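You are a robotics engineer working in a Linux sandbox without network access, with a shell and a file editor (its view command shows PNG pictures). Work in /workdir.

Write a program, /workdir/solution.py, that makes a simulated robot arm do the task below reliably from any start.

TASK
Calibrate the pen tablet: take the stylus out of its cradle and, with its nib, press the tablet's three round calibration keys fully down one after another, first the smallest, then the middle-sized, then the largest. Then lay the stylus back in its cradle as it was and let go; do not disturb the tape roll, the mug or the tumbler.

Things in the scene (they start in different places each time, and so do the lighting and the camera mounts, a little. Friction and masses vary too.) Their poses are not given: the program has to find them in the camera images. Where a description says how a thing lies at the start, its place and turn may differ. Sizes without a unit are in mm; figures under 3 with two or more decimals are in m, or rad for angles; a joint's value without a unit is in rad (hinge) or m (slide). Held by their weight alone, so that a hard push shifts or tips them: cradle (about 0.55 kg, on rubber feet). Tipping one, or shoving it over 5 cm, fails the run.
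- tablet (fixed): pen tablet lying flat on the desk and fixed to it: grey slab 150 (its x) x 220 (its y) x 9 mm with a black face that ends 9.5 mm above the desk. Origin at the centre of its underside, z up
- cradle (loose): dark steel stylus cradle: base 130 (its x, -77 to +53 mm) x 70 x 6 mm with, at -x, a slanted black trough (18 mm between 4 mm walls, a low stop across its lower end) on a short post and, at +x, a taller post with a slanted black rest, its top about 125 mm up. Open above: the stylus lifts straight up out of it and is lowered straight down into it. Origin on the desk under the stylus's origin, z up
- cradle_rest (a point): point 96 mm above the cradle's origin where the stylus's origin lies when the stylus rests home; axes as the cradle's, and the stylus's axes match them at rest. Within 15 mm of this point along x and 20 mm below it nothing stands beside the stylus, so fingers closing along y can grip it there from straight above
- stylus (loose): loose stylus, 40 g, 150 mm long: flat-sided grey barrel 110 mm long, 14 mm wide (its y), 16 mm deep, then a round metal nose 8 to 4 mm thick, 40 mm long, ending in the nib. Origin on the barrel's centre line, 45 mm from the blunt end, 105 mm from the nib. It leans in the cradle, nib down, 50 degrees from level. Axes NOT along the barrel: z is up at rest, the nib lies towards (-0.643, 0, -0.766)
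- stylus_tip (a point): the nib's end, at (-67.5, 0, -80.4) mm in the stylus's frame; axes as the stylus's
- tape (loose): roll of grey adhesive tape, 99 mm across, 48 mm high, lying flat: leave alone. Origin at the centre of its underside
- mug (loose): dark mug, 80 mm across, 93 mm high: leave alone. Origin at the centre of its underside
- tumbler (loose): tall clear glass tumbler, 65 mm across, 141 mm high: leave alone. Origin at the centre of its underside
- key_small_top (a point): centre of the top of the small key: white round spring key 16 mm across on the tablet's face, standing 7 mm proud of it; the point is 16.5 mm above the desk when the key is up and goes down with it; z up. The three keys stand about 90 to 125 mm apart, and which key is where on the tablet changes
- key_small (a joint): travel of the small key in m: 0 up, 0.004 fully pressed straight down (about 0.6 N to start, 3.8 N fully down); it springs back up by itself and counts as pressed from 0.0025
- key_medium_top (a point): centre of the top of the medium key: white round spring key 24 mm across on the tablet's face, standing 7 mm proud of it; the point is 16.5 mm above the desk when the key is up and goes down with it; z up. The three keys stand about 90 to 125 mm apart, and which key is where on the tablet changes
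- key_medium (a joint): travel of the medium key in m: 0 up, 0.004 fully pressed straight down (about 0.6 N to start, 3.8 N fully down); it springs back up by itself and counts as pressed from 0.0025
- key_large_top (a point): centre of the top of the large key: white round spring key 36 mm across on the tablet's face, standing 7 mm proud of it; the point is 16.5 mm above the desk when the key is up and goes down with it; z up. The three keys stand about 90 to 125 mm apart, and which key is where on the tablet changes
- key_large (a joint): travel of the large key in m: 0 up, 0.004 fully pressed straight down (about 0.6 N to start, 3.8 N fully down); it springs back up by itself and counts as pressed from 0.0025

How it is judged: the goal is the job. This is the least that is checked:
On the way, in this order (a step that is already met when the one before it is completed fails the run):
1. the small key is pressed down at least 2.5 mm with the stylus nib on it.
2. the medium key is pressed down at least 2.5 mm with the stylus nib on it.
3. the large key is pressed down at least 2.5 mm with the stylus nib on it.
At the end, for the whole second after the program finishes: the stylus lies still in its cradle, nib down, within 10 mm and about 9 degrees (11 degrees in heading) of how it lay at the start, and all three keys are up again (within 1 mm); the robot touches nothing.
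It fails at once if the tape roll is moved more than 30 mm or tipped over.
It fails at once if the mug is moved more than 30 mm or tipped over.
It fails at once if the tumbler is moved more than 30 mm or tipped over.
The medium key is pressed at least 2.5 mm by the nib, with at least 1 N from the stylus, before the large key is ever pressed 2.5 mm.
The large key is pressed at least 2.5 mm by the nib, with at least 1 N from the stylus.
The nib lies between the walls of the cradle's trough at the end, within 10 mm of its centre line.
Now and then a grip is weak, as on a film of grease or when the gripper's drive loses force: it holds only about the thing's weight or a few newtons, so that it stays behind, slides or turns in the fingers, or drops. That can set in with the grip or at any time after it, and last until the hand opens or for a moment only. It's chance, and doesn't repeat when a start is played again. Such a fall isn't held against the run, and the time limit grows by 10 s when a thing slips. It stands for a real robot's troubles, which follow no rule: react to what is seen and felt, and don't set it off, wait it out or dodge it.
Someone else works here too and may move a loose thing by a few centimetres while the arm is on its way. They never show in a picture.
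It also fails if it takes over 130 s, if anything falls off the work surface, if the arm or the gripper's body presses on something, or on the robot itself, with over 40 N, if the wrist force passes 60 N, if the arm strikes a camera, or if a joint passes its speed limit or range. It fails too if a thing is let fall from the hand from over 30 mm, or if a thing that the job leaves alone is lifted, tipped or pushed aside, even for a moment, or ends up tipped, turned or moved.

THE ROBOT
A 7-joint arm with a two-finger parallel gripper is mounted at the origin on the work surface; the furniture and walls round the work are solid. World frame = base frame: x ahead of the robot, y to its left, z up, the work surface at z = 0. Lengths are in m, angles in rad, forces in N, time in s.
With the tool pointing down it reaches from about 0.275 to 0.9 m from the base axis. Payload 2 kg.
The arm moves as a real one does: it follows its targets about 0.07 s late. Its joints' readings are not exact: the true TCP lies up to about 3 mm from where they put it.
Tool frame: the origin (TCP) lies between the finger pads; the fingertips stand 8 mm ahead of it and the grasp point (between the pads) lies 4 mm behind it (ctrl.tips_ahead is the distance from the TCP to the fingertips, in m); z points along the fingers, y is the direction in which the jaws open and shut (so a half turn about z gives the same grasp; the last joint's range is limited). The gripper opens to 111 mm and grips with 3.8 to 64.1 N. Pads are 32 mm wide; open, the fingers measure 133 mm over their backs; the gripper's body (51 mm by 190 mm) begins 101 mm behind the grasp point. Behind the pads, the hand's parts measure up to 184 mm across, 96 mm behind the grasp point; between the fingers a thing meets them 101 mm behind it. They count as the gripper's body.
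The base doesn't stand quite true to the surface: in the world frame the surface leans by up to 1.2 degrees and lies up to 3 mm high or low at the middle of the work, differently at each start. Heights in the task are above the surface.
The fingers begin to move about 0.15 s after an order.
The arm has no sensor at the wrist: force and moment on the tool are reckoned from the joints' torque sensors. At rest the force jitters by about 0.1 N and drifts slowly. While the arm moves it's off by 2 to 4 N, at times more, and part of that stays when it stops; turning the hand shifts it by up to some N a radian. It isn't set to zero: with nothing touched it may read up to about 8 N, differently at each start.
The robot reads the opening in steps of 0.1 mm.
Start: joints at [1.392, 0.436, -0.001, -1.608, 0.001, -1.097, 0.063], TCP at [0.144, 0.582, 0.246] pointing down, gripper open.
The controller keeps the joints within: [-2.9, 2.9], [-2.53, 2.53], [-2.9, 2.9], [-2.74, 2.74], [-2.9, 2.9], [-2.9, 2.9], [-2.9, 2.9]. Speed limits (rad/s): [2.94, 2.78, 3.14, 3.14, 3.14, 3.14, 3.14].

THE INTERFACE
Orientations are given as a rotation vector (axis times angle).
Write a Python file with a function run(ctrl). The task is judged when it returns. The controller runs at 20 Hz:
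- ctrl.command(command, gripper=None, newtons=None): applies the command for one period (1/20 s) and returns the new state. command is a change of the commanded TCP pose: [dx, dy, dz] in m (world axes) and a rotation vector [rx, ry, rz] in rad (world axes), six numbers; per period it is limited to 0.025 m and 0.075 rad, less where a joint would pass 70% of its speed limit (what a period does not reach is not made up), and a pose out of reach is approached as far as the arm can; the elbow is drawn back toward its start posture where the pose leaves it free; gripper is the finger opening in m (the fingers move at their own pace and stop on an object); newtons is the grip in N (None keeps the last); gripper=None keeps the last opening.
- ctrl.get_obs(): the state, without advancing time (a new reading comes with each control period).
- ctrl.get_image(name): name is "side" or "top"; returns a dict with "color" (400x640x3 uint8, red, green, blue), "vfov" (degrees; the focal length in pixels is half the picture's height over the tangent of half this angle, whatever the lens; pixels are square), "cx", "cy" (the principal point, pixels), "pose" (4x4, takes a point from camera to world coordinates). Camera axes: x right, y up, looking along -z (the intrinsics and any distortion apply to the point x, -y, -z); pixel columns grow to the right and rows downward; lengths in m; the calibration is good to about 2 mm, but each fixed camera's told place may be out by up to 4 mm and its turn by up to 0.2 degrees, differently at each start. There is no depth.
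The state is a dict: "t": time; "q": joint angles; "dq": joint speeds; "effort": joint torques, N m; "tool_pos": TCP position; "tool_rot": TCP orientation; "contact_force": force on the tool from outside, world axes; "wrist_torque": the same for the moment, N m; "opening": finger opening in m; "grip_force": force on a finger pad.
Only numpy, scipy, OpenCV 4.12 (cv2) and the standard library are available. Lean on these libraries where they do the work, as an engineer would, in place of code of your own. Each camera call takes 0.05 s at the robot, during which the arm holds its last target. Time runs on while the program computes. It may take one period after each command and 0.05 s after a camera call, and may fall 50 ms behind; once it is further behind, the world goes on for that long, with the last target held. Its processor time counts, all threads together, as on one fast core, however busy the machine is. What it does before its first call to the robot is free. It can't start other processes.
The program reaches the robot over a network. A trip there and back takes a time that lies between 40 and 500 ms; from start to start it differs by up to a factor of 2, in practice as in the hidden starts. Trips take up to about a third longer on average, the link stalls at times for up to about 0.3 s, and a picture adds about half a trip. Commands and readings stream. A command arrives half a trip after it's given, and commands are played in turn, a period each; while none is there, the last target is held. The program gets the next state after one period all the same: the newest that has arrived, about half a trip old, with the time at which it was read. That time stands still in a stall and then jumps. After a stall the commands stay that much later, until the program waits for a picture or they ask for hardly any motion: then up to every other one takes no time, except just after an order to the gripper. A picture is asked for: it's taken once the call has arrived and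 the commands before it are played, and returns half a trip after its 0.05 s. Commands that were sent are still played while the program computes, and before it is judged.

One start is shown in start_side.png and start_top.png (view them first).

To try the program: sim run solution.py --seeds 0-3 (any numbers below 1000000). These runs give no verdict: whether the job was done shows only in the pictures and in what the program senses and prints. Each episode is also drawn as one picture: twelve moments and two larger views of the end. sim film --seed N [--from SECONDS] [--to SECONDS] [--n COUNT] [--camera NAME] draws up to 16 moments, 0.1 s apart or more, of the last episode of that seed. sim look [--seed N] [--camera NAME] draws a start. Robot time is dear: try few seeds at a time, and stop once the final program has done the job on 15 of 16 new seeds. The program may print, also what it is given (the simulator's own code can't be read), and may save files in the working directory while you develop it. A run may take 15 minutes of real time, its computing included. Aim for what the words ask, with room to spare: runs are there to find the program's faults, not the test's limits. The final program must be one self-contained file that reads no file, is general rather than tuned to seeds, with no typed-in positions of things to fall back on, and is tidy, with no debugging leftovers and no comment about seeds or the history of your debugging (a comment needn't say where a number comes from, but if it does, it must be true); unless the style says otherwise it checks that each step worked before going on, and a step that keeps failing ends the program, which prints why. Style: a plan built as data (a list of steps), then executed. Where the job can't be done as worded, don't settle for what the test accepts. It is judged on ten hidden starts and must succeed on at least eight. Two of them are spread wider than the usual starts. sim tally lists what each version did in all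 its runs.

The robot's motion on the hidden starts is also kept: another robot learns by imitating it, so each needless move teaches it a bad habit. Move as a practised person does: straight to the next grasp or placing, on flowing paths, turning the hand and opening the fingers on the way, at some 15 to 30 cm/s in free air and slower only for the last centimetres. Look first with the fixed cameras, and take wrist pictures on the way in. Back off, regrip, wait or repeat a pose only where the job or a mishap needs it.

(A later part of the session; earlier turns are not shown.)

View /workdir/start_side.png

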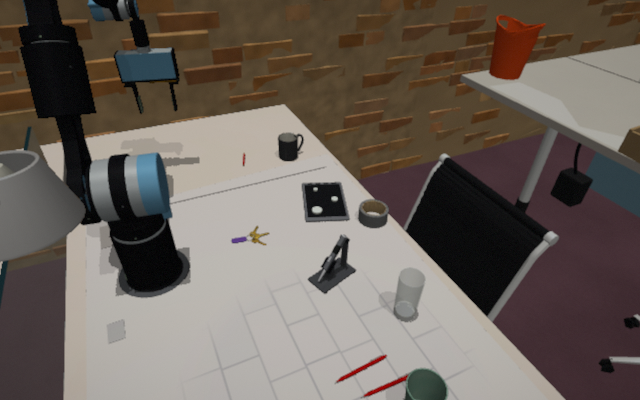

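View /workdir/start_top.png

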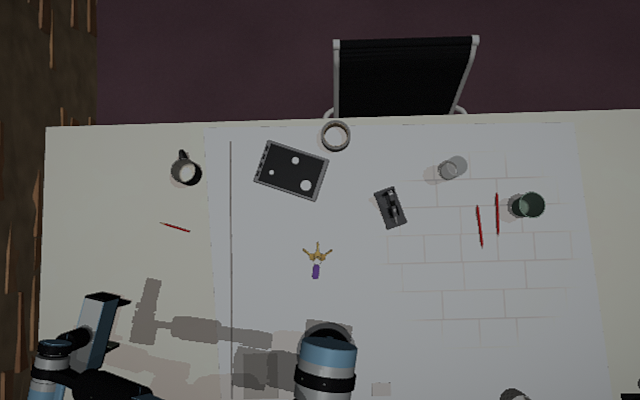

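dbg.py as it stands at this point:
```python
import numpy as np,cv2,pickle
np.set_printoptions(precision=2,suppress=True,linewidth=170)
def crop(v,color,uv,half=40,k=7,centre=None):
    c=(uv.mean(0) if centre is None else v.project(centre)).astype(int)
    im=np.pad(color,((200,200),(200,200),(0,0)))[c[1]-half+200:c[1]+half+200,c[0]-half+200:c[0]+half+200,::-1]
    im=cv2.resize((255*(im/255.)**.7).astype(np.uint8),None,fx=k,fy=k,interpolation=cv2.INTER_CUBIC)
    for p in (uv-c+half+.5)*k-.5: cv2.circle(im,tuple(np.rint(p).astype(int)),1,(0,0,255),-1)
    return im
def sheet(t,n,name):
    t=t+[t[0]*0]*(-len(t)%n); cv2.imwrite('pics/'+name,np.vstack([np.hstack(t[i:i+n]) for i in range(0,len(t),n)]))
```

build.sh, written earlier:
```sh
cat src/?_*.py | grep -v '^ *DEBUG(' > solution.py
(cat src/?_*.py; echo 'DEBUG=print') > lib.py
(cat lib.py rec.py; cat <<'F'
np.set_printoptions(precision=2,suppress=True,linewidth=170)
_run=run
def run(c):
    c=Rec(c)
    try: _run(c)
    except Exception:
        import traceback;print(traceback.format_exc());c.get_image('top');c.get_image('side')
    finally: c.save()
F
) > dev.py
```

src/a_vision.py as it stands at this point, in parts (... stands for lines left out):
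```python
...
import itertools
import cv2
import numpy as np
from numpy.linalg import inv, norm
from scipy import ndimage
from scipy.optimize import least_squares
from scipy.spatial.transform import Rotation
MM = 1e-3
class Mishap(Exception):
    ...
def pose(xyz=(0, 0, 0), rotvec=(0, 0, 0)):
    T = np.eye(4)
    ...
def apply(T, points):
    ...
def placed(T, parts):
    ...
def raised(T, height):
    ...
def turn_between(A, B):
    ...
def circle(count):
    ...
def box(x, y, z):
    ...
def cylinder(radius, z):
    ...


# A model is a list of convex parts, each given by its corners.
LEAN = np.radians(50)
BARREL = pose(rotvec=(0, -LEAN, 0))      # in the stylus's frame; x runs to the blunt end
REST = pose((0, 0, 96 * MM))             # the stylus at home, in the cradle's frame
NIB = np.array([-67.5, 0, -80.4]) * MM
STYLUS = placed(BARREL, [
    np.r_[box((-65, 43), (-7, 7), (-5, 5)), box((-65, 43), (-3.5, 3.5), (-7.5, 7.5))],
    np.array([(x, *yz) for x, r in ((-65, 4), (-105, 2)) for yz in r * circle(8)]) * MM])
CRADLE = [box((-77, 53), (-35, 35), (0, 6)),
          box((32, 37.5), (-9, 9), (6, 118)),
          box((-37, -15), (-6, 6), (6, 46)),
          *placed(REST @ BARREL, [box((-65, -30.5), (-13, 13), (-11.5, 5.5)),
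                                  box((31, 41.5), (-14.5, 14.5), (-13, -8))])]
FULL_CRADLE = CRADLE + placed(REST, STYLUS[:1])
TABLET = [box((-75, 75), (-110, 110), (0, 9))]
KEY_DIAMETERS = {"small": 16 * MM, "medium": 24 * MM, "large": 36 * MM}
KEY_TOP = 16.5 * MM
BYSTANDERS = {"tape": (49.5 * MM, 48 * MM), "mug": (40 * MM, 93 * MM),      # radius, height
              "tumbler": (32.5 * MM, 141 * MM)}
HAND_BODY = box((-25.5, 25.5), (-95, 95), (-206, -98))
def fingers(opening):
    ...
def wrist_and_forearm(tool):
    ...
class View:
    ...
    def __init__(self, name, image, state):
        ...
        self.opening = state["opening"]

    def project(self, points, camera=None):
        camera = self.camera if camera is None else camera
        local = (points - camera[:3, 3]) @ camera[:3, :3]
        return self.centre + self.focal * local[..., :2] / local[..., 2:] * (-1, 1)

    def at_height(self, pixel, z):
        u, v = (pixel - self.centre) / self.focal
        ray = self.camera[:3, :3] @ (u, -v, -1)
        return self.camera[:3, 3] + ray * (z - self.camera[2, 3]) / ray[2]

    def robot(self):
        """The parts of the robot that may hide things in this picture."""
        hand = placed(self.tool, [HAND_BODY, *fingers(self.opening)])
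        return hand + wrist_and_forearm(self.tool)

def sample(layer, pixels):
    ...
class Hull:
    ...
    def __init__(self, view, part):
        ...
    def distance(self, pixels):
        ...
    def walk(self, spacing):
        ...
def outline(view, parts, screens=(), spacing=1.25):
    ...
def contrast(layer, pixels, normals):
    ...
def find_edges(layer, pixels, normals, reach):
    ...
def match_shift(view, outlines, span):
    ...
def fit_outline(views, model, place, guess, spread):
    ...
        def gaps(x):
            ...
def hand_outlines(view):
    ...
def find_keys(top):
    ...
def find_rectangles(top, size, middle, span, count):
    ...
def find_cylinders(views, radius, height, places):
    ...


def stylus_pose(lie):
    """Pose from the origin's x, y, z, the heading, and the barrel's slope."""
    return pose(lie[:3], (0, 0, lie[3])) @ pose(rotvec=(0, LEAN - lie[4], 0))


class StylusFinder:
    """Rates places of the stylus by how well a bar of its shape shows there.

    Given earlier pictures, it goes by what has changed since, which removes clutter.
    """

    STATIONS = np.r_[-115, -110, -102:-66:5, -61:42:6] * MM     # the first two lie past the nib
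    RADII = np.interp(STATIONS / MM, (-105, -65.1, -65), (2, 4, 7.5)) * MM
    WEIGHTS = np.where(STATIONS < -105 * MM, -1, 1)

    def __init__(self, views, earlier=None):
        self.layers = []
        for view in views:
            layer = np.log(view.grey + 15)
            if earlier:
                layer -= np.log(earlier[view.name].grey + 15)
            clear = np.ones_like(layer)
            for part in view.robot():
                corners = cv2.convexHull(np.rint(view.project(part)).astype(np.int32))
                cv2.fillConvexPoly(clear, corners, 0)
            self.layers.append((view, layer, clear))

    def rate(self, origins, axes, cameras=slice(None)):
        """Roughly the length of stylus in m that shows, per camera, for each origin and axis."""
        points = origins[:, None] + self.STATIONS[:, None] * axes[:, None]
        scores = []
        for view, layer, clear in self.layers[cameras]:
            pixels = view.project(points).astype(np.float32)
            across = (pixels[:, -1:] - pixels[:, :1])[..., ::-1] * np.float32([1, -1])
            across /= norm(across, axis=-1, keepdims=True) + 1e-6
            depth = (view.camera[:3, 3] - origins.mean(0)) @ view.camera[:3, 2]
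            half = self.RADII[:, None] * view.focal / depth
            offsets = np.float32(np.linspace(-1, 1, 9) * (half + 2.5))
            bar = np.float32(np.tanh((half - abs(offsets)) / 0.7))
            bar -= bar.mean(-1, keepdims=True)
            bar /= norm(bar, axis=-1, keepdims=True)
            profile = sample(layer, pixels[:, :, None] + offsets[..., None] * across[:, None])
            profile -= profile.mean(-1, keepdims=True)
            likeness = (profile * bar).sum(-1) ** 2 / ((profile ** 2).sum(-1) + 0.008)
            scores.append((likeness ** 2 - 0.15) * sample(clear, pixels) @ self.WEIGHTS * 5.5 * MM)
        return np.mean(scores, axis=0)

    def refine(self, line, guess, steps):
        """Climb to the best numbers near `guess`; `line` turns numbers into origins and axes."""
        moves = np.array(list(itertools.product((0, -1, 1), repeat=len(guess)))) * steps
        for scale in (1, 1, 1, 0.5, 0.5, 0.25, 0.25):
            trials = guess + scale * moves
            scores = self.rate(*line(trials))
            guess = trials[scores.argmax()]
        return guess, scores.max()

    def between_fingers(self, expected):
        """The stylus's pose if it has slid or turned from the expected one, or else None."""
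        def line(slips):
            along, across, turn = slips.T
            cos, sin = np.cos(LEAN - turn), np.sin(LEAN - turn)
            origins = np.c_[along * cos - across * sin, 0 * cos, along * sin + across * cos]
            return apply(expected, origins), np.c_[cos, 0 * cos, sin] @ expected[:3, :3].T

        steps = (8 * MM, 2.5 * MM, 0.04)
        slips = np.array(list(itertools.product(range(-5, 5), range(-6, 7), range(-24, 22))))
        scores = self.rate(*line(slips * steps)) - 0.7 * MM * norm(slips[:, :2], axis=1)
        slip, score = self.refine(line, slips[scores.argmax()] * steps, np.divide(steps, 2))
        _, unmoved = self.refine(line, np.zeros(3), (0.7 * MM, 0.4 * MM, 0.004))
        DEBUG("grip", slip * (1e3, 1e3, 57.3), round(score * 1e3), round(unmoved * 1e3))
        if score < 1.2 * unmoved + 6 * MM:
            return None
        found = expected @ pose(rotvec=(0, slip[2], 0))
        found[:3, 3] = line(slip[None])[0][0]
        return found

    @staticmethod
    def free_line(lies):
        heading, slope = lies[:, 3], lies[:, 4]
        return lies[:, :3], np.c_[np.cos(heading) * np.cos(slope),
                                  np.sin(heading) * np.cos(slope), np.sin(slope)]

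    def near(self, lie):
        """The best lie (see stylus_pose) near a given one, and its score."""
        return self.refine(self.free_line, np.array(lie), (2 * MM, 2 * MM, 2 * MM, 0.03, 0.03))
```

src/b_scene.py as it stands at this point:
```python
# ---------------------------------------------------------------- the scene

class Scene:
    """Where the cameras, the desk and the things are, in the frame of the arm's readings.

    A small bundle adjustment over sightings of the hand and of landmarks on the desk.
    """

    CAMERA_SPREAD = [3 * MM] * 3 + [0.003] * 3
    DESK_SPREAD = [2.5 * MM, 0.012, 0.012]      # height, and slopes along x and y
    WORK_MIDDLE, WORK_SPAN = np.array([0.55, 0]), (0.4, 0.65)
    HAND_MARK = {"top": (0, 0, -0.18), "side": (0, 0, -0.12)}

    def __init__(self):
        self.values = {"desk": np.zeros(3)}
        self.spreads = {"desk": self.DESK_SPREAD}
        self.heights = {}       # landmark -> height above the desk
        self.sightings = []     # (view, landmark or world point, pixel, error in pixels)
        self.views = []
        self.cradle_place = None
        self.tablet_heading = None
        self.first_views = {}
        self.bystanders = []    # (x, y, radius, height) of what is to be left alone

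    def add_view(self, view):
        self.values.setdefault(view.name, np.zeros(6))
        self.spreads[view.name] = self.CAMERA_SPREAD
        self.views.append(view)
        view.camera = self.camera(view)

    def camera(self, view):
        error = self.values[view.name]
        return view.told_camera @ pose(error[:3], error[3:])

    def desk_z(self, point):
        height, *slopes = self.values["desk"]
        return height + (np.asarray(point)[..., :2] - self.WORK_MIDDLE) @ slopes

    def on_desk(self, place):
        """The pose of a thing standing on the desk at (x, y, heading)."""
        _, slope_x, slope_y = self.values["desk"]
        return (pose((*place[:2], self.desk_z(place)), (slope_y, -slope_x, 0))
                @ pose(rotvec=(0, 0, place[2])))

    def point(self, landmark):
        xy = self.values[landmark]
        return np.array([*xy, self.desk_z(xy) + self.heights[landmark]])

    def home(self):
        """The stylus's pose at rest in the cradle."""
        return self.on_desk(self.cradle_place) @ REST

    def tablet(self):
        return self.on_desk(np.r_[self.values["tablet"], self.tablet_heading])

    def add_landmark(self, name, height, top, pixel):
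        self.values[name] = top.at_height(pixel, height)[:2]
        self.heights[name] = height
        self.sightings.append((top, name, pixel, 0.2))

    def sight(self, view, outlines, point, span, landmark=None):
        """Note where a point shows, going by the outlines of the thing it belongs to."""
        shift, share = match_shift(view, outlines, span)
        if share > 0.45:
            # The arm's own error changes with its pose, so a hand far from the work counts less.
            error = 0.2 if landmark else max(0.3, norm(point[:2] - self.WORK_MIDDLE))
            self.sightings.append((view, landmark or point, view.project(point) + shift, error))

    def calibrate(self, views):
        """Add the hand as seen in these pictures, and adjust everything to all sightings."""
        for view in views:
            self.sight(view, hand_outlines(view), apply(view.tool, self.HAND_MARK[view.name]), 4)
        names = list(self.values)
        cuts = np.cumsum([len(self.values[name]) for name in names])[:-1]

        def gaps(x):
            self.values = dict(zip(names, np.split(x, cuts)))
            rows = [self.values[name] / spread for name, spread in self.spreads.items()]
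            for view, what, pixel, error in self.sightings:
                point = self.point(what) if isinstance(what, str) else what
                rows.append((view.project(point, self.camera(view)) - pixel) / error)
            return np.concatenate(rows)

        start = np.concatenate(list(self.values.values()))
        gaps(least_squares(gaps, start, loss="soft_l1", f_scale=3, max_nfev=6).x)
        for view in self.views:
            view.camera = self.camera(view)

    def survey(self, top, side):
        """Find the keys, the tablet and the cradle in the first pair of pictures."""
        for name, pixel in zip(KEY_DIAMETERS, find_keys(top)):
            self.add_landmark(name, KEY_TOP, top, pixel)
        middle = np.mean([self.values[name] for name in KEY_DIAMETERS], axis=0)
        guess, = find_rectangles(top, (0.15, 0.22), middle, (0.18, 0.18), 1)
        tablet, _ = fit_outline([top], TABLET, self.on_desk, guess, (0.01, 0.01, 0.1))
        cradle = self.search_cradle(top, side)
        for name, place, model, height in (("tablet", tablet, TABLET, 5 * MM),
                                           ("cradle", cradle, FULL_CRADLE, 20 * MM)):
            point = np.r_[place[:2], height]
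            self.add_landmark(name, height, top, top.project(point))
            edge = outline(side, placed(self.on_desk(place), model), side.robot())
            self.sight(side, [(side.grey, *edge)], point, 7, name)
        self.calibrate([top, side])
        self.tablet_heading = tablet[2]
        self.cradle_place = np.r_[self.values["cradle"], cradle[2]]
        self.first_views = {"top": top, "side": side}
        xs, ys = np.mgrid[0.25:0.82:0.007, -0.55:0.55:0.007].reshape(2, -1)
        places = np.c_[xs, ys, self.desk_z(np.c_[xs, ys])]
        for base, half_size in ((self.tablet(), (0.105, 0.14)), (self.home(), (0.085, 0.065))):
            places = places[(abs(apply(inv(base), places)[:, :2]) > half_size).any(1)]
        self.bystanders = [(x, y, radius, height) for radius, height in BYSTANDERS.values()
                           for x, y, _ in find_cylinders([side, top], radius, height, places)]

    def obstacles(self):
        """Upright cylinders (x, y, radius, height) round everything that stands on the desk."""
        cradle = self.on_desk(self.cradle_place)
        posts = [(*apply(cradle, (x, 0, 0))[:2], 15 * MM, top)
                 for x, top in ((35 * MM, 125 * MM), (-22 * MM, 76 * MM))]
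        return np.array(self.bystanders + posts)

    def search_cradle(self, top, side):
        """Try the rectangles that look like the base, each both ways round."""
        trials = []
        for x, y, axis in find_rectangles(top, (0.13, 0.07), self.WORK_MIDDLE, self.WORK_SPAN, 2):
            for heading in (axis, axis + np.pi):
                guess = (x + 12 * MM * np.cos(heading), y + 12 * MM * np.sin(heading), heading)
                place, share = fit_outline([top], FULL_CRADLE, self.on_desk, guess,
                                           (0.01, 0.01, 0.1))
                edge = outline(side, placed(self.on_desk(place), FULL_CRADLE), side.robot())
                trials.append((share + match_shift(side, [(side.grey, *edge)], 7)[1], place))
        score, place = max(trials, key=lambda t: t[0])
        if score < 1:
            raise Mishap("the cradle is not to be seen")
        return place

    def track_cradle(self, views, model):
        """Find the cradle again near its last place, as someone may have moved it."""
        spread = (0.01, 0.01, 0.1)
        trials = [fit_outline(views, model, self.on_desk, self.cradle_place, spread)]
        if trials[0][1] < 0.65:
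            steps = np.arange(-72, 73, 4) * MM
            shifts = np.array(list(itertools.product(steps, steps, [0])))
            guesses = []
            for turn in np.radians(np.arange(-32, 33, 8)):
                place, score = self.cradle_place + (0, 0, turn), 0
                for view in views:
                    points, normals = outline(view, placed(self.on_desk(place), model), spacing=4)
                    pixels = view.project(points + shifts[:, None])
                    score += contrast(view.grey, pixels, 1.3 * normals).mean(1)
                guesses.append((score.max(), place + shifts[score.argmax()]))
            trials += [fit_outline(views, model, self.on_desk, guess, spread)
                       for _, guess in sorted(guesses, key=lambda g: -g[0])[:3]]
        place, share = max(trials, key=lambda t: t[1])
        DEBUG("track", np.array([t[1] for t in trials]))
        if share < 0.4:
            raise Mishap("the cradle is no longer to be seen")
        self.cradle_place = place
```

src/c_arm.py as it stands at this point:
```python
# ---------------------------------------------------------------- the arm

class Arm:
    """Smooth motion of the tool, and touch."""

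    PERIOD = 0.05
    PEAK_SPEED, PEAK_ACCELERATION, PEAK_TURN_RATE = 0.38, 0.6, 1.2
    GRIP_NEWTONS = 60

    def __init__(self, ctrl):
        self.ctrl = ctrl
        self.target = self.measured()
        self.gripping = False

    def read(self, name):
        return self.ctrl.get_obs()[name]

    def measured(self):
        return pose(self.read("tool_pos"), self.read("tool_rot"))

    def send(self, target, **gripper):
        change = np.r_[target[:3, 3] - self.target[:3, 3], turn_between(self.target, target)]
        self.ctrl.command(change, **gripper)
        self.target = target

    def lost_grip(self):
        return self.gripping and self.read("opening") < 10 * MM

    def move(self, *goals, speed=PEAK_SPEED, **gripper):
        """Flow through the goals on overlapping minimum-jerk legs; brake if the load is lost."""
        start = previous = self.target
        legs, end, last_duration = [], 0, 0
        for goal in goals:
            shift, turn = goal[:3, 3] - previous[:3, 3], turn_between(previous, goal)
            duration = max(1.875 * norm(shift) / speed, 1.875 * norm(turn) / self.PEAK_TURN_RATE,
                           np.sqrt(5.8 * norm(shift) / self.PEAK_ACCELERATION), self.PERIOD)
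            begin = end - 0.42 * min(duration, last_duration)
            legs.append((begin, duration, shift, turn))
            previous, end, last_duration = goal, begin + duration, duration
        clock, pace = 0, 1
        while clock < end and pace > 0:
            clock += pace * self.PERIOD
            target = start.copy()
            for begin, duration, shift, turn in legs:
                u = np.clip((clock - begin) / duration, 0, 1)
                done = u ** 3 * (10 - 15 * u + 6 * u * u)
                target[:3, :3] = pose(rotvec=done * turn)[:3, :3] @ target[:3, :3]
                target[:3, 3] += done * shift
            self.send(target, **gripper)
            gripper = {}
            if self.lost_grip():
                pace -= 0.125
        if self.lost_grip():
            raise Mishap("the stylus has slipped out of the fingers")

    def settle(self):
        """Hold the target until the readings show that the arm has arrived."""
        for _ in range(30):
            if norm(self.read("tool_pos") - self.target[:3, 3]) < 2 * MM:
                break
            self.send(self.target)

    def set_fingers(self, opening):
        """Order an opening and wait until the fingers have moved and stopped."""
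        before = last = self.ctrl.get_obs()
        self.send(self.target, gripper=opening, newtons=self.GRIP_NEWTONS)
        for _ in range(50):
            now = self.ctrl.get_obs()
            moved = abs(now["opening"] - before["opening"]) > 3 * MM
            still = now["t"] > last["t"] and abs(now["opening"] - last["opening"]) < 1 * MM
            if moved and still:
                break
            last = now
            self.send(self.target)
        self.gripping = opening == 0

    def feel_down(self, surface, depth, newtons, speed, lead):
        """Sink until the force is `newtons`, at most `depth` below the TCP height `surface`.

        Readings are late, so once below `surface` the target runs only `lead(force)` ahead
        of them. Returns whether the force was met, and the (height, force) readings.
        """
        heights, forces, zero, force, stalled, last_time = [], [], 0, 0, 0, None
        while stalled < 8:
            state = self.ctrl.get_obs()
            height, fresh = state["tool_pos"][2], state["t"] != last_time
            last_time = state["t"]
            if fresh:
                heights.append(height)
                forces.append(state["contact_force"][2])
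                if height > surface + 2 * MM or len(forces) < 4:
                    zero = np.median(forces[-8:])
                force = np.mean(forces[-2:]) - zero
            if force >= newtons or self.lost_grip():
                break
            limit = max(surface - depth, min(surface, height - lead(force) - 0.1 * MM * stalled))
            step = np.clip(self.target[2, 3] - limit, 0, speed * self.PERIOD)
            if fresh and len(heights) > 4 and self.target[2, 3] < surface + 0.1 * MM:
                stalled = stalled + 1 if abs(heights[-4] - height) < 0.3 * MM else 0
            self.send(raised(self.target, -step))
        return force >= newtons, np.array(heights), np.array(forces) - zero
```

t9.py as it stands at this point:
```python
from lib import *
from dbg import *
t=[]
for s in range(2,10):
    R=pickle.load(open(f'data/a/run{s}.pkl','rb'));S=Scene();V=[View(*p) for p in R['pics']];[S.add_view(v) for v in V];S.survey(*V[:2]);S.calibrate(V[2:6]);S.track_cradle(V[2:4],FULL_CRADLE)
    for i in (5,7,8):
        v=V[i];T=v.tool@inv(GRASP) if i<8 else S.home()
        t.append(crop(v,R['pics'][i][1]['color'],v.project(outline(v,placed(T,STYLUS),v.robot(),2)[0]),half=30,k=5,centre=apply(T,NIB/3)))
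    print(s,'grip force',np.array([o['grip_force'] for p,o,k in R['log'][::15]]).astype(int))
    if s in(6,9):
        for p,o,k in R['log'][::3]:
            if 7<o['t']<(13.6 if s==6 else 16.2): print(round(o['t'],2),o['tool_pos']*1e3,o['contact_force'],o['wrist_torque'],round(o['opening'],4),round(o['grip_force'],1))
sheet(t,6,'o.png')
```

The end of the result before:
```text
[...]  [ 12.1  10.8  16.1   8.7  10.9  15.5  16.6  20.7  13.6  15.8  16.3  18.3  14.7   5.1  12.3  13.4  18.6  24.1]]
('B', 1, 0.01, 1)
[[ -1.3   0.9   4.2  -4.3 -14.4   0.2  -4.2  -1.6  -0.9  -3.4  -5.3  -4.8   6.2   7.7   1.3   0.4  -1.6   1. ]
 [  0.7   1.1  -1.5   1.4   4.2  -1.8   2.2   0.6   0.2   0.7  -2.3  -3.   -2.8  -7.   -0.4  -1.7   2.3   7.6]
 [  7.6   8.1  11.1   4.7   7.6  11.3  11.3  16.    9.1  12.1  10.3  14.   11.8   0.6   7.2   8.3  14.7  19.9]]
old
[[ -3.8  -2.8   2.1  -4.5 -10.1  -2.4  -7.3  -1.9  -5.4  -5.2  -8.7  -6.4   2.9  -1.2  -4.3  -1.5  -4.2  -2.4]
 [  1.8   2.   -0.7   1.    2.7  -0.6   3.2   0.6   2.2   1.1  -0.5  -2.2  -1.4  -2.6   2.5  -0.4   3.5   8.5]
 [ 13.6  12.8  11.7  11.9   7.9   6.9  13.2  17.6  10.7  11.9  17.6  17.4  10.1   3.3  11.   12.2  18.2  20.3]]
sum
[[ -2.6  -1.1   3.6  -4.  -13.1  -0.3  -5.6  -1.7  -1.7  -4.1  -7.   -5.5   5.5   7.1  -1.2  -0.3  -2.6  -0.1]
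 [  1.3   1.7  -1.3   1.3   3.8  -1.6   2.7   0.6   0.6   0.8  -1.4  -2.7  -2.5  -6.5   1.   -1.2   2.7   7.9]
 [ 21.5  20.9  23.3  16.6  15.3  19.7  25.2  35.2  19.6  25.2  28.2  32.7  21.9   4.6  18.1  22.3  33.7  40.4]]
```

```bash
cd /workdir; python3 - <<'E'
s=open('src/a_vision.py').read()
s=s[:s.index("class StylusFinder")]+'''class StylusFinder:
    """Rates places of the stylus by how well a bar of its shape shows there.

    Given earlier pictures, it goes by what has changed since, which removes clutter.
    """

    STATIONS = np.r_[-113, -109, -103:-66:4, -62:43:4] * MM     # the first two lie past the nib
    RADII = np.interp(STATIONS / MM, (-105, -65.1, -65), (2.5, 4, 7.5)) * MM
    WEIGHTS = np.where(STATIONS < -105 * MM, -4, 4) * MM

    def __init__(self, views, earlier=None):
        self.layers = []
        for view in views:
            shade = change = np.log(view.grey + 15)
            if earlier:
                change = shade - np.log(earlier[view.name].grey + 15)
            clear = np.ones_like(shade)
            for part in view.robot():
                corners = cv2.convexHull(np.rint(view.project(part)).astype(np.int32))
                cv2.fillConvexPoly(clear, corners, 0)
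            self.layers.append((view, shade, change, cv2.erode(clear, np.ones((3, 3)))))

    def rate(self, origins, axes, cameras=slice(None)):
        """Roughly the length of stylus that shows, for each origin and barrel direction."""
        points = origins[:, None] + self.STATIONS[:, None] * axes[:, None]
        scores = []
        for view, shade, change, clear in self.layers[cameras]:
            pixels = view.project(points).astype(np.float32)
            across = (pixels[:, -1:] - pixels[:, :1])[..., ::-1] * np.float32([1, -1])
            across /= norm(across, axis=-1, keepdims=True) + 1e-6
            depth = (view.camera[:3, 3] - origins.mean(0)) @ view.camera[:3, 2]
            half = np.float32(self.RADII * view.focal / depth)
            offsets = np.array([side * half + gap for side in (-1, 1)
                                for gap in (-1.65, -0.55, 0.55, 1.65)])
            probes = [pixels + offset[:, None] * across for offset in offsets]

            bar = np.tanh((half - abs(offsets)) / 0.7)
            bar -= bar.mean(0)
            bar /= norm(bar, axis=0)
            profile = np.array([sample(change, probe) for probe in probes])
            profile -= profile.mean(0)
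            energy = (profile ** 2).sum(0)
            like_bar = ((profile * bar[:, None]).sum(0) ** 2 / (energy + 0.008)) ** 2

            shades = np.array([sample(shade, probe) for probe in probes])
            steps = np.diff(shades.reshape(2, 4, *energy.shape), axis=1) ** 2
            on_edges = (steps[:, 1] / (steps.sum(1) + 0.003)).mean(0) * energy / (energy + 0.008)
            evidence = (like_bar + on_edges) / 2 - 0.2
            scores.append(evidence * sample(clear, pixels) @ self.WEIGHTS)
        return np.mean(scores, axis=0)

    def between_fingers(self, expected):
        """The held stylus's pose if it has slid down or turned from the expected one, or None."""
        drops, turns = np.mgrid[-0.008:0.031:0.002, -0.6:0.61:0.025].reshape(2, -1)
        slopes = LEAN - turns
        scores = self.rate(expected[:3, 3] - np.outer(drops, (0, 0, 1)),
                           np.c_[np.cos(slopes), 0 * slopes, np.sin(slopes)] @ expected[:3, :3].T)
        odds = scores / (2.5 * MM) - 2 * np.log1p(np.hypot(drops / 0.002, turns / 0.03))
        nearby = abs(turns - turns[odds.argmax()]) < 0.13
        drop, turn = np.average([drops, turns], axis=1, weights=np.exp(odds - odds.max()) * nearby)
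        found = raised(expected, -drop) @ pose(rotvec=(0, turn, 0))
        sideways = apply(inv(expected @ BARREL) @ found, SHOULDER)[2]
        DEBUG("in hand", np.array([drop * 1e3, turn * 57.3, sideways * 1e3, scores.max() * 1e3]))
        return found if abs(sideways) > 3 * MM else None

    def rate_lies(self, lies, cameras=slice(None)):
        heading, slope = lies[:, 3], lies[:, 4]
        axes = np.c_[np.cos(heading) * np.cos(slope), np.sin(heading) * np.cos(slope),
                     np.sin(slope)]
        return self.rate(lies[:, :3], axes, cameras)

    def near(self, lie, scales=(1, 0.5)):
        """Climb to the best lie (see stylus_pose) near a given one. Returns it and its score."""
        moves = np.array(list(itertools.product((0, -1, 1), repeat=5)))
        for scale in scales:
            trials = lie + scale * moves * (2 * MM, 2 * MM, 2 * MM, 0.025, 0.025)
            scores = self.rate_lies(trials)
            lie = trials[scores.argmax()]
        return lie, scores.max()

    def anywhere(self, around, desk_z):
        """The best lie within 30 cm of a point, and its score. The top view must come first."""
        top, _, change, clear = self.layers[0]
        thin = abs(change - ndimage.median_filter(change[::2, ::2], 7).repeat(2, 0).repeat(2, 1))
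        rows, columns = np.nonzero(thin * clear > 0.2)
        pixels = np.c_[columns, rows][(rows + columns) % 2 == 0]
        spots = top.at_height(pixels, desk_z(around) + 8 * MM)
        spots = spots[norm(spots[:, :2] - around[:2], axis=1) < 0.3]
        spots = spots[::len(spots) // 500 + 1]
        if not len(spots):
            return None, 0
        seeds = []
        for heading, slope in itertools.product(np.radians(np.arange(-180, 180, 5)), (0, 0.7)):
            lies = np.c_[spots, np.tile((heading, slope), (len(spots), 1))]
            scores = self.rate_lies(lies, slice(1))
            seeds.append((scores.max(), lies[scores.argmax()]))
        lifts, slopes = np.mgrid[0:0.105:0.004, -0.5:1.1:0.05].reshape(2, -1)
        found = []
        for _, seed in sorted(seeds, key=lambda s: -s[0])[:12]:
            ray = top.camera[:3, 3] - seed[:3]
            lies = np.c_[seed[:3] + np.outer(lifts, ray / ray[2]), 0 * lifts + seed[3], slopes]
            lies = lies[lifts + 10 * MM > np.outer(np.sin(slopes), (0.105, -0.045)).max(1)]
            found.append(self.near(lies[self.rate_lies(lies).argmax()], (3, 2, 1, 1, 1, 0.5, 0.25)))
        return max(found, key=lambda f: f[1])


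'''
s=s.replace('''    def at_height(self, pixel, z):
        u, v = (pixel - self.centre) / self.focal
        ray = self.camera[:3, :3] @ (u, -v, -1)
        return self.camera[:3, 3] + ray * (z - self.camera[2, 3]) / ray[2]
''','''    def at_height(self, pixels, z):
        """The world points at height z that show at these pixels."""
        right, up, back, eye = self.camera[:3].T
        rays = (pixels - self.centre) / self.focal @ [right, -up] - back
        return eye + rays * (z - eye[2]) / rays[..., 2:]
''').replace("STYLUS = placed(","SHOULDER = NIB * 65 / 105                # the barrel's lower end, which rests on the stop\nSTYLUS = placed(")
open('src/a_vision.py','w').write(s)

s=open('src/b_scene.py').read()
s=s.replace('''    def tablet(self):''','''    def shows_stylus_at_home(self, views):
        lie = np.r_[self.home()[:3, 3], self.cradle_place[2], LEAN]
        DEBUG("at home", round(StylusFinder(views).near(lie)[1] * 1e3))
        return StylusFinder(views).near(lie)[1] > 12 * MM

    def tablet(self):''')
s=s.replace('''    def search_cradle(''','''    def floor_under(self, points):
        """Height of whatever lies under each point: desk, tablet, key, cradle or bystander."""
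        heights = np.zeros(len(points))
        for T, slab in ((self.on_desk(self.cradle_place), CRADLE[0]), (self.tablet(), TABLET[0])):
            local = apply(inv(T), points)
            inside = (local > slab.min(0) - 2 * MM) & (local < slab.max(0) + 2 * MM)
            heights[inside[:, :2].all(1)] = slab[:, 2].max()
        keys = [(*self.values[key], size / 2 + 2 * MM, KEY_TOP)
                for key, size in KEY_DIAMETERS.items()]
        for x, y, radius, top in [*keys, *self.obstacles()]:
            heights = np.maximum(heights, top * (norm(points[:, :2] - (x, y), axis=1) < radius))
        return heights + self.desk_z(points)

    def search_cradle(''')
open('src/b_scene.py','w').write(s)

s=open('src/c_arm.py').read()
s=s.replace('''    def lost_grip(self):
        return self.gripping and self.read("opening") < 10 * MM
''','''    def holding(self):
        return self.gripping and 11 * MM < self.read("opening") < 22 * MM

    def grip_trouble(self, firm=False):
        """What is wrong with the grip, if anything; a weak one counts if it must be `firm`."""
        if self.gripping and not self.holding():
            return "the stylus is not between the fingers"
        if firm and self.read("grip_force") < self.GRIP_NEWTONS / 2:
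            return "the grip has lost its force"
        return None
''').replace("speed=PEAK_SPEED, **gripper","speed=PEAK_SPEED, firm=False, **gripper").replace("brake if the load is lost","brake if the grip fails")
s=s.replace("clock, pace = 0, 1","clock, pace, trouble = 0, 1, None").replace('''            if self.lost_grip():
                pace -= 0.125
        if self.lost_grip():
            raise Mishap("the stylus has slipped out of the fingers")
''','''            trouble = trouble or self.grip_trouble(firm)
            if trouble:
                pace -= 0.125
        if trouble:
            raise Mishap(trouble)
''')
s=s[:s.index("    def settle")]+s[s.index("    def set_fingers"):s.index("    def feel_down")]+'''    def feel_down(self, surface, depth, newtons, lead):
        """Sink until the force is `newtons`, at most `depth` below the TCP height `surface`.

        Readings are late, so near contact the target runs only `lead(force)` ahead of them.
        Returns whether the force was met, and the heights and forces read on the way.
        """
        heights, forces, zero, force, stalled, last_time = [], [], 0, 0, 0, None
        floor = surface - depth
        while stalled < (6 if self.target[2, 3] < floor + 0.1 * MM else 25):
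            state = self.ctrl.get_obs()
            height = state["tool_pos"][2]
            if state["t"] != last_time:
                last_time = state["t"]
                heights.append(height)
                forces.append(state["contact_force"][2])
                if height > surface + 2.5 * MM or len(forces) < 4:
                    zero = np.median(forces[-10:])
                force = np.mean(forces[-2:]) - zero
                if len(heights) > 4 and self.target[2, 3] < height - 0.3 * MM or stalled:
                    stalled = stalled + 1 if abs(heights[-4] - height) < 0.3 * MM else 0
                if self.target[2, 3] < floor + 0.1 * MM and height < floor + 0.7 * MM:
                    break
            if force >= newtons or self.grip_trouble():
                break
            limit = height - lead(force) - 0.1 * MM * stalled
            if force < 1.5 or height > surface + 6 * MM:
                limit = min(limit, surface)
            step = np.clip(self.target[2, 3] - max(limit, floor), 0, self.FEEL_SPEED * self.PERIOD)
            self.send(raised(self.target, -step))
        return force >= newtons, np.array(heights), np.array(forces)


'''
s=s.replace("    GRIP_NEWTONS = 60","    FEEL_SPEED = 0.014\n    GRIP_NEWTONS = 60")
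s=s.replace('''                if len(heights) > 4 and self.target[2, 3] < height - 0.3 * MM or stalled:
''','''                if len(heights) > 15:
''')
open('src/c_arm.py','w').write(s)
E
cat > src/d_job.py <<'E'
# ---------------------------------------------------------------- the job

GRASP = pose((0, 0, -8 * MM), (np.pi, 0, 0))    # the tool in the stylus's frame, from above
OPEN = 45 * MM
FINGERTIPS = box((-16, 0, 16), (-28, -22, -15, -8, 8, 15, 22, 28), (8,))    # swept in closing


def spring_force(heights, forces):
    """The force just before the hard stop, over that in free air: about 2.3 N on a key."""
    def mean_force(low, high):
        levels = heights[-1] + np.linspace(low, high, 6) * MM
        return np.interp(levels, np.minimum.accumulate(heights)[::-1], forces[::-1]).mean()

    return mean_force(1.2, 2.8) - mean_force(5, 8)


class Job:
    """The steps. Each checks its own result and raises Mishap if it did not work."""

    def __init__(self, ctrl):
        self.ctrl = ctrl
        self.arm = Arm(ctrl)
        self.scene = Scene()
        self.grasp = GRASP          # the tool in the frame of the stylus it holds
        self.grasp_seen = False     # whether a picture has confirmed that since gripping
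        self.grasp_rough = False    # whether it is known only from pictures of the stylus
        self.empty_cradle = None    # a picture of the cradle without the stylus

    def look(self, *cameras):
        views = [View(name, self.ctrl.get_image(name), self.ctrl.get_obs()) for name in cameras]
        for view in views:
            self.scene.add_view(view)
        return views

    def travel(self, goal, rise, **options):
        """Rise by at least `rise`, cross over whatever stands in the way, and sink to `goal`."""
        start = self.arm.target
        lowest = box((-16, 16), (-17, 17), (8,))
        if self.arm.gripping:
            lowest = np.r_[lowest, apply(inv(self.grasp), np.outer(np.linspace(-0.4, 1, 12), NIB))]
        x, y, radius, top = self.scene.obstacles().T
        level, turn = max(start[2, 3] + rise, goal[2, 3]), turn_between(start, goal)
        for done in np.linspace(0, 1, 30):
            points = lowest @ (pose(rotvec=done * turn) @ start)[:3, :3].T
            points[:, :2] += (1 - done) * start[:2, 3] + done * goal[:2, 3]
            over = np.hypot(points[:, :1] - x, points[:, 1:2] - y) < radius + 15 * MM
            level = np.max((top - points[:, 2:] + 15 * MM)[over], initial=level)
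        self.arm.move(raised(start, level - start[2, 3]), raised(goal, level - goal[2, 3]), goal,
                      **options)

    def close_on_stylus(self, grasp, rough):
        self.arm.set_fingers(0)
        DEBUG("closed", self.arm.read("t"), self.arm.read("opening"), self.arm.read("grip_force"))
        self.grasp, self.grasp_rough, self.grasp_seen = grasp, rough, False
        if not self.arm.holding():
            raise Mishap("the fingers did not close on the stylus")

    def check_grasp(self, side, earlier):
        """Measure how the stylus sits in the fingers. Returns whether it has slipped."""
        if not self.arm.holding():
            raise Mishap("the stylus is not between the fingers")
        found = StylusFinder([side], earlier).between_fingers(side.tool @ inv(self.grasp))
        if found is not None:
            print("the stylus has shifted in the fingers; allowing for it")
            self.grasp, self.grasp_rough = inv(found) @ side.tool, True
        return found is not None

    def tool_for(self, point, goal, tilts):
        """The tool pose that takes a point of the stylus to `goal`, lying as it does at home.

        The hand tilts to make up for the grasp, but only within the range `tilts`.
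        """
        pointing = self.grasp[:3, 2]
        tilt = np.arctan2(pointing[0], -pointing[2])
        stylus = self.scene.home() @ pose(rotvec=(0, tilt - np.clip(tilt, *tilts), 0))
        stylus[:3, 3] += goal - apply(stylus, point)
        return stylus @ self.grasp

    def survey(self):
        self.scene = Scene()
        self.scene.survey(*self.look("top", "side"))

    def take(self):
        arm, scene = self.arm, self.scene
        arm.gripping = False
        for _ in range(TRIES):
            aim = scene.home()
            self.travel(raised(aim @ GRASP, 78 * MM), rise=0, gripper=OPEN)
            views = self.look("top", "side")
            scene.calibrate(views)
            scene.track_cradle(views, FULL_CRADLE)
            if norm((scene.home() - aim)[:2, 3]) < 12 * MM:
                break
            print("the cradle has moved; following it")
        else:
            raise Mishap("the cradle keeps moving")
        arm.move(scene.home() @ GRASP, speed=0.15)
        self.close_on_stylus(GRASP, rough=False)

    def press(self, key):
        def over_key(height):
            return raised(self.tool_for(NIB, self.scene.point(key), (0, 0)), height)

        if self.grasp_seen:
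            self.travel(over_key(10 * MM), rise=25 * MM, firm=True)
        else:
            self.travel(over_key(24 * MM), rise=60 * MM, firm=True)
            side, = self.look("side")
            self.scene.calibrate([side])
            self.check_grasp(side, self.scene.first_views)
            self.grasp_seen, self.empty_cradle = True, {"side": side}
            self.arm.move(over_key(10 * MM), firm=True)
        met, heights, forces = self.arm.feel_down(
            over_key(0)[2, 3], depth=10 * MM, newtons=5.2,
            lead=lambda force: np.interp(force, (0.6, 3.6), (4.5 * MM, 1.1 * MM)))
        DEBUG(key, self.arm.read("t"), met, np.array([(heights[-1] - over_key(0)[2, 3]) * 1e3, spring_force(heights, forces)]))
        if not met:
            raise Mishap("the stylus gave way before the key was fully down")
        if spring_force(heights, forces) < 1.1:
            raise Mishap("the nib met something hard, not the key's spring")

    def seat(self):
        """Lower the held stylus into the cradle and open the fingers."""
        arm, scene = self.arm, self.scene

        def over_seat(height):
            # The stop is low: land a little up the trough from it, and let the barrel slide home.
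            short = (6 if self.grasp_rough else 3) * MM
            goal = apply(scene.home(), SHOULDER + short * BARREL[:3, 0])
            return raised(self.tool_for(SHOULDER, goal, (-0.25, 0.75)), height)

        far = norm((over_seat(0) - arm.target)[:2, 3]) > 20 * MM
        self.travel(over_seat(60 * MM), rise=25 * MM if far else 0)
        for _ in range(TRIES):
            aim = scene.home()
            side, = self.look("side")
            scene.track_cradle([side], CRADLE, tolerance=3 * MM)
            if norm((scene.home() - aim)[:2, 3]) > 3 * MM:
                print("the cradle has moved; following it")
                scene.track_cradle([side, *self.look("top")], CRADLE)
                self.empty_cradle = None
            self.check_grasp(side, self.empty_cradle)
            if norm((over_seat(60 * MM) - arm.target)[:3, 3]) < 12 * MM:
                break
            self.travel(over_seat(60 * MM), rise=0)
        arm.move(over_seat(60 * MM), over_seat((12 if self.grasp_rough else 7) * MM), speed=0.12)
        met, heights, _ = arm.feel_down(over_seat(1 * MM)[2, 3], depth=7 * MM, newtons=2,
                                        lead=lambda force: 2 * MM)
        DEBUG("seat", arm.read("t"), met, round((heights[-1] - over_seat(0)[2, 3]) * 1e3, 1), arm.read("q"))
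        if heights[-1] > over_seat(10 * MM)[2, 3]:
            raise Mishap("the stylus met something above its seat")
        arm.set_fingers(OPEN)

    def put_back(self):
        if self.arm.holding():
            self.seat()
        self.arm.gripping = False
        below_clear = self.scene.home()[2, 3] + 75 * MM - self.arm.target[2, 3]
        self.arm.move(raised(self.arm.target, max(below_clear, 0)), gripper=OPEN)
        if not self.scene.shows_stylus_at_home(self.look("side")):
            raise Mishap("the stylus does not lie in its cradle")

    def recover(self, to_hand):
        """After a mishap, get the stylus back into its cradle, then grip it afresh if `to_hand`."""
        if not self.arm.holding():
            lie = self.find_stylus()
            if lie is None:
                if to_hand:
                    self.take()
                return
            self.pick_up(lie)
        self.seat()
        if to_hand:
            self.arm.move(self.scene.home() @ GRASP, speed=0.03)
            self.close_on_stylus(GRASP, rough=False)

    def find_stylus(self):
        """The lie of a stylus that is not in the hand, or None if it is at home."""
        arm, scene = self.arm, self.scene
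        arm.gripping = False
        lost_at = arm.target[:3, 3]
        arm.move(raised(arm.target, max(scene.home()[2, 3] + 70 * MM - lost_at[2], 0)),
                 gripper=OPEN)
        if scene.shows_stylus_at_home(self.look("side")):
            return None
        aside = np.arctan2(lost_at[1], lost_at[0]) + 0.55
        self.travel(pose(rotvec=(0, 0, aside)) @ pose((0.5, 0, 0.23)) @ GRASP, rise=0)
        views = self.look("top", "side")
        scene.track_cradle(views, CRADLE, tolerance=2 * MM)
        if scene.shows_stylus_at_home(views):
            return None
        lie, score = StylusFinder(views, scene.first_views).anywhere(lost_at, scene.desk_z)
        DEBUG("found", arm.read("t"), lie * (1e3, 1e3, 1e3, 57.3, 57.3), scene.desk_z(lie), score)
        if score < 15 * MM:
            raise Mishap("the stylus is nowhere to be seen")
        return lie

    def pick_up(self, lie):
        """Grip a fallen stylus, with the hand leaning part of the way it would at home."""
        arm, stylus = self.arm, stylus_pose(lie)
        if np.cos(lie[3] - np.arctan2(lie[1], lie[0])) < -0.85:
            raise Mishap("the stylus lies turned further round than the wrist can follow")
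        lean = pose(rotvec=(0, np.clip(LEAN - lie[4], 0, 0.22), 0))
        options = []
        for along in (0, -5 * MM, 5 * MM, -10 * MM):
            tool = pose(apply(stylus @ BARREL, (along, 0, 0)), (0, 0, lie[3])) @ lean @ GRASP
            tips = apply(tool, FINGERTIPS)
            lift = max((self.scene.floor_under(tips) - tips[:, 2]).max() + 2 * MM, 0)
            options.append((lift + abs(along) / 10, raised(tool, lift)))
        lift, tool = min(options, key=lambda option: option[0])
        DEBUG("lift", lift)
        if lift > 25 * MM:
            raise Mishap("there is no room for the fingers beside the stylus")
        self.travel(raised(tool, 10 * MM), rise=0, gripper=34 * MM)
        touched, _, _ = arm.feel_down(tool[2, 3], depth=0, newtons=4, lead=lambda force: 1 * MM)
        if touched:
            arm.move(raised(arm.target, arm.read("tool_pos")[2] + 1.5 * MM - arm.target[2, 3]))
        self.close_on_stylus(inv(stylus) @ arm.target, rough=True)


# Each step: what it is called, what does it, its arguments, and where the stylus has to be
# brought before the step is tried again.
PLAN = [
    ("find the things", Job.survey, (), None),
    ("take the stylus", Job.take, (), "cradle"),
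    ("press the small key", Job.press, ("small",), "hand"),
    ("press the medium key", Job.press, ("medium",), "hand"),
    ("press the large key", Job.press, ("large",), "hand"),
    ("lay the stylus back", Job.put_back, (), "cradle"),
]
TRIES = 4


def run(ctrl):
    job = Job(ctrl)
    for name, step, arguments, stylus_to in PLAN:
        for attempt in range(TRIES):
            try:
                if attempt and stylus_to:
                    job.recover(to_hand=stylus_to == "hand")
                step(job, *arguments)
                break
            except Mishap as mishap:
                print(f"{name}: {mishap}")
        else:
            print(f"stopped: could not {name} in {TRIES} tries")
            return
    print("done")
E
python3 - <<'E'
s=open('src/b_scene.py').read()
s=s.replace("def track_cradle(self, views, model):","def track_cradle(self, views, model, tolerance=0):").replace('''as someone may have moved it."""''','''as someone may have moved it.

        A shift below `tolerance` is put down to the pictures, and the last place is kept.
        """''').replace('''seen")
        self.cradle_place = place''','''seen")
        if norm((place - self.cradle_place) * (1, 1, 0.05)) > tolerance:
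            self.cradle_place = place''')
open('src/b_scene.py','w').write(s)
E
sh build.sh; cat > t11.py <<'E'
from lib import *
import lib
from dbg import *
G=pose((0,0,-.004),(np.pi,0,0))
for s in range(1,10):
    lib.DEBUG=lambda *a:0
    R=pickle.load(open(f'data/a/run{s}.pkl','rb'));S=Scene();V=[View(*p) for p in R['pics']];[S.add_view(v) for v in V];S.survey(*V[:2]);S.calibrate(V[2:4]);S.track_cradle(V[2:4],FULL_CRADLE);S.calibrate(V[5:6]);k=S.point('small')
    lib.DEBUG=lambda *a:print(*a[1:],end=' ')
    print(s,end=' ')
    for v,b in((V[5],V[1]),(V[-2],V[5])):StylusFinder([v],{'side':b}).between_fingers(v.tool@inv(G))
    print('full',end=' ');[S.shows_stylus_at_home(w) for w in(V[:2],V[1:2],V[3:4],V[-1:])];print('empty',end=' ');[S.shows_stylus_at_home(w) for w in(V[4:6],V[5:6],V[-2:-1])]
    S.calibrate(V[4:5]);print((S.point('small')-k)*1e3,len(S.bystanders))
E
python3 t11.py
```

```text
1 [ 1.39  0.38 -0.44 33.52] [ 0.42  0.44  0.24 29.21] full 38 26 36 36 empty -3 -4 1 [-0.    0.13 -0.07] 20
2 [-1.01  0.41  1.14 26.14] [ 1.51 -0.02 -0.98 24.89] full 43 34 36 37 empty -5 -6 -4 [ 0.67  0.35 -0.44] 27
3 [ 7.06  1.49 -2.83 22.08] [ 1.36 -1.   -1.99 27.  ] full 40 19 28 21 empty -6 -2 0 [ 0.51  0.5  -0.4 ] 23
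4 [ 3.04  1.54 -0.19 34.35] [ 0.26  0.14  0.01 44.54] full 41 31 36 37 empty -5 -8 -5 [ 0.21 -0.76  0.61] 25
5 [ 1.44  0.76 -0.05 28.72] [ 3.85  0.47 -1.93 34.75] full 45 31 33 31 empty -6 -5 0 [ 0.01  0.66 -0.42] 25
6 [ 5.76 -1.71 -5.63 37.64] [ 5.53 -2.76 -6.67 42.78] full 34 28 28 32 empty -8 -3 0 [-0.47 -0.23  0.25] 20
7 [-0.66  0.06  0.5  23.61] [-1.   -3.33 -3.11 12.13] full 43 33 36 35 empty -3 -3 -5 [ 0.2   0.27 -0.19] 28
8 [ 0.96  0.75  0.25 29.76] [ 0.76 -0.43 -0.96 30.99] full 45 27 33 32 empty -7 -8 -7 [ 0.25  0.39 -0.36] 29
9 [ 1.17  2.46  2.05 43.17] [ 0.16  8.51  9.53 50.17] full 40 40 42 -9 empty -4 -13 6 [ 0.51  1.48 -0.92] 38
```

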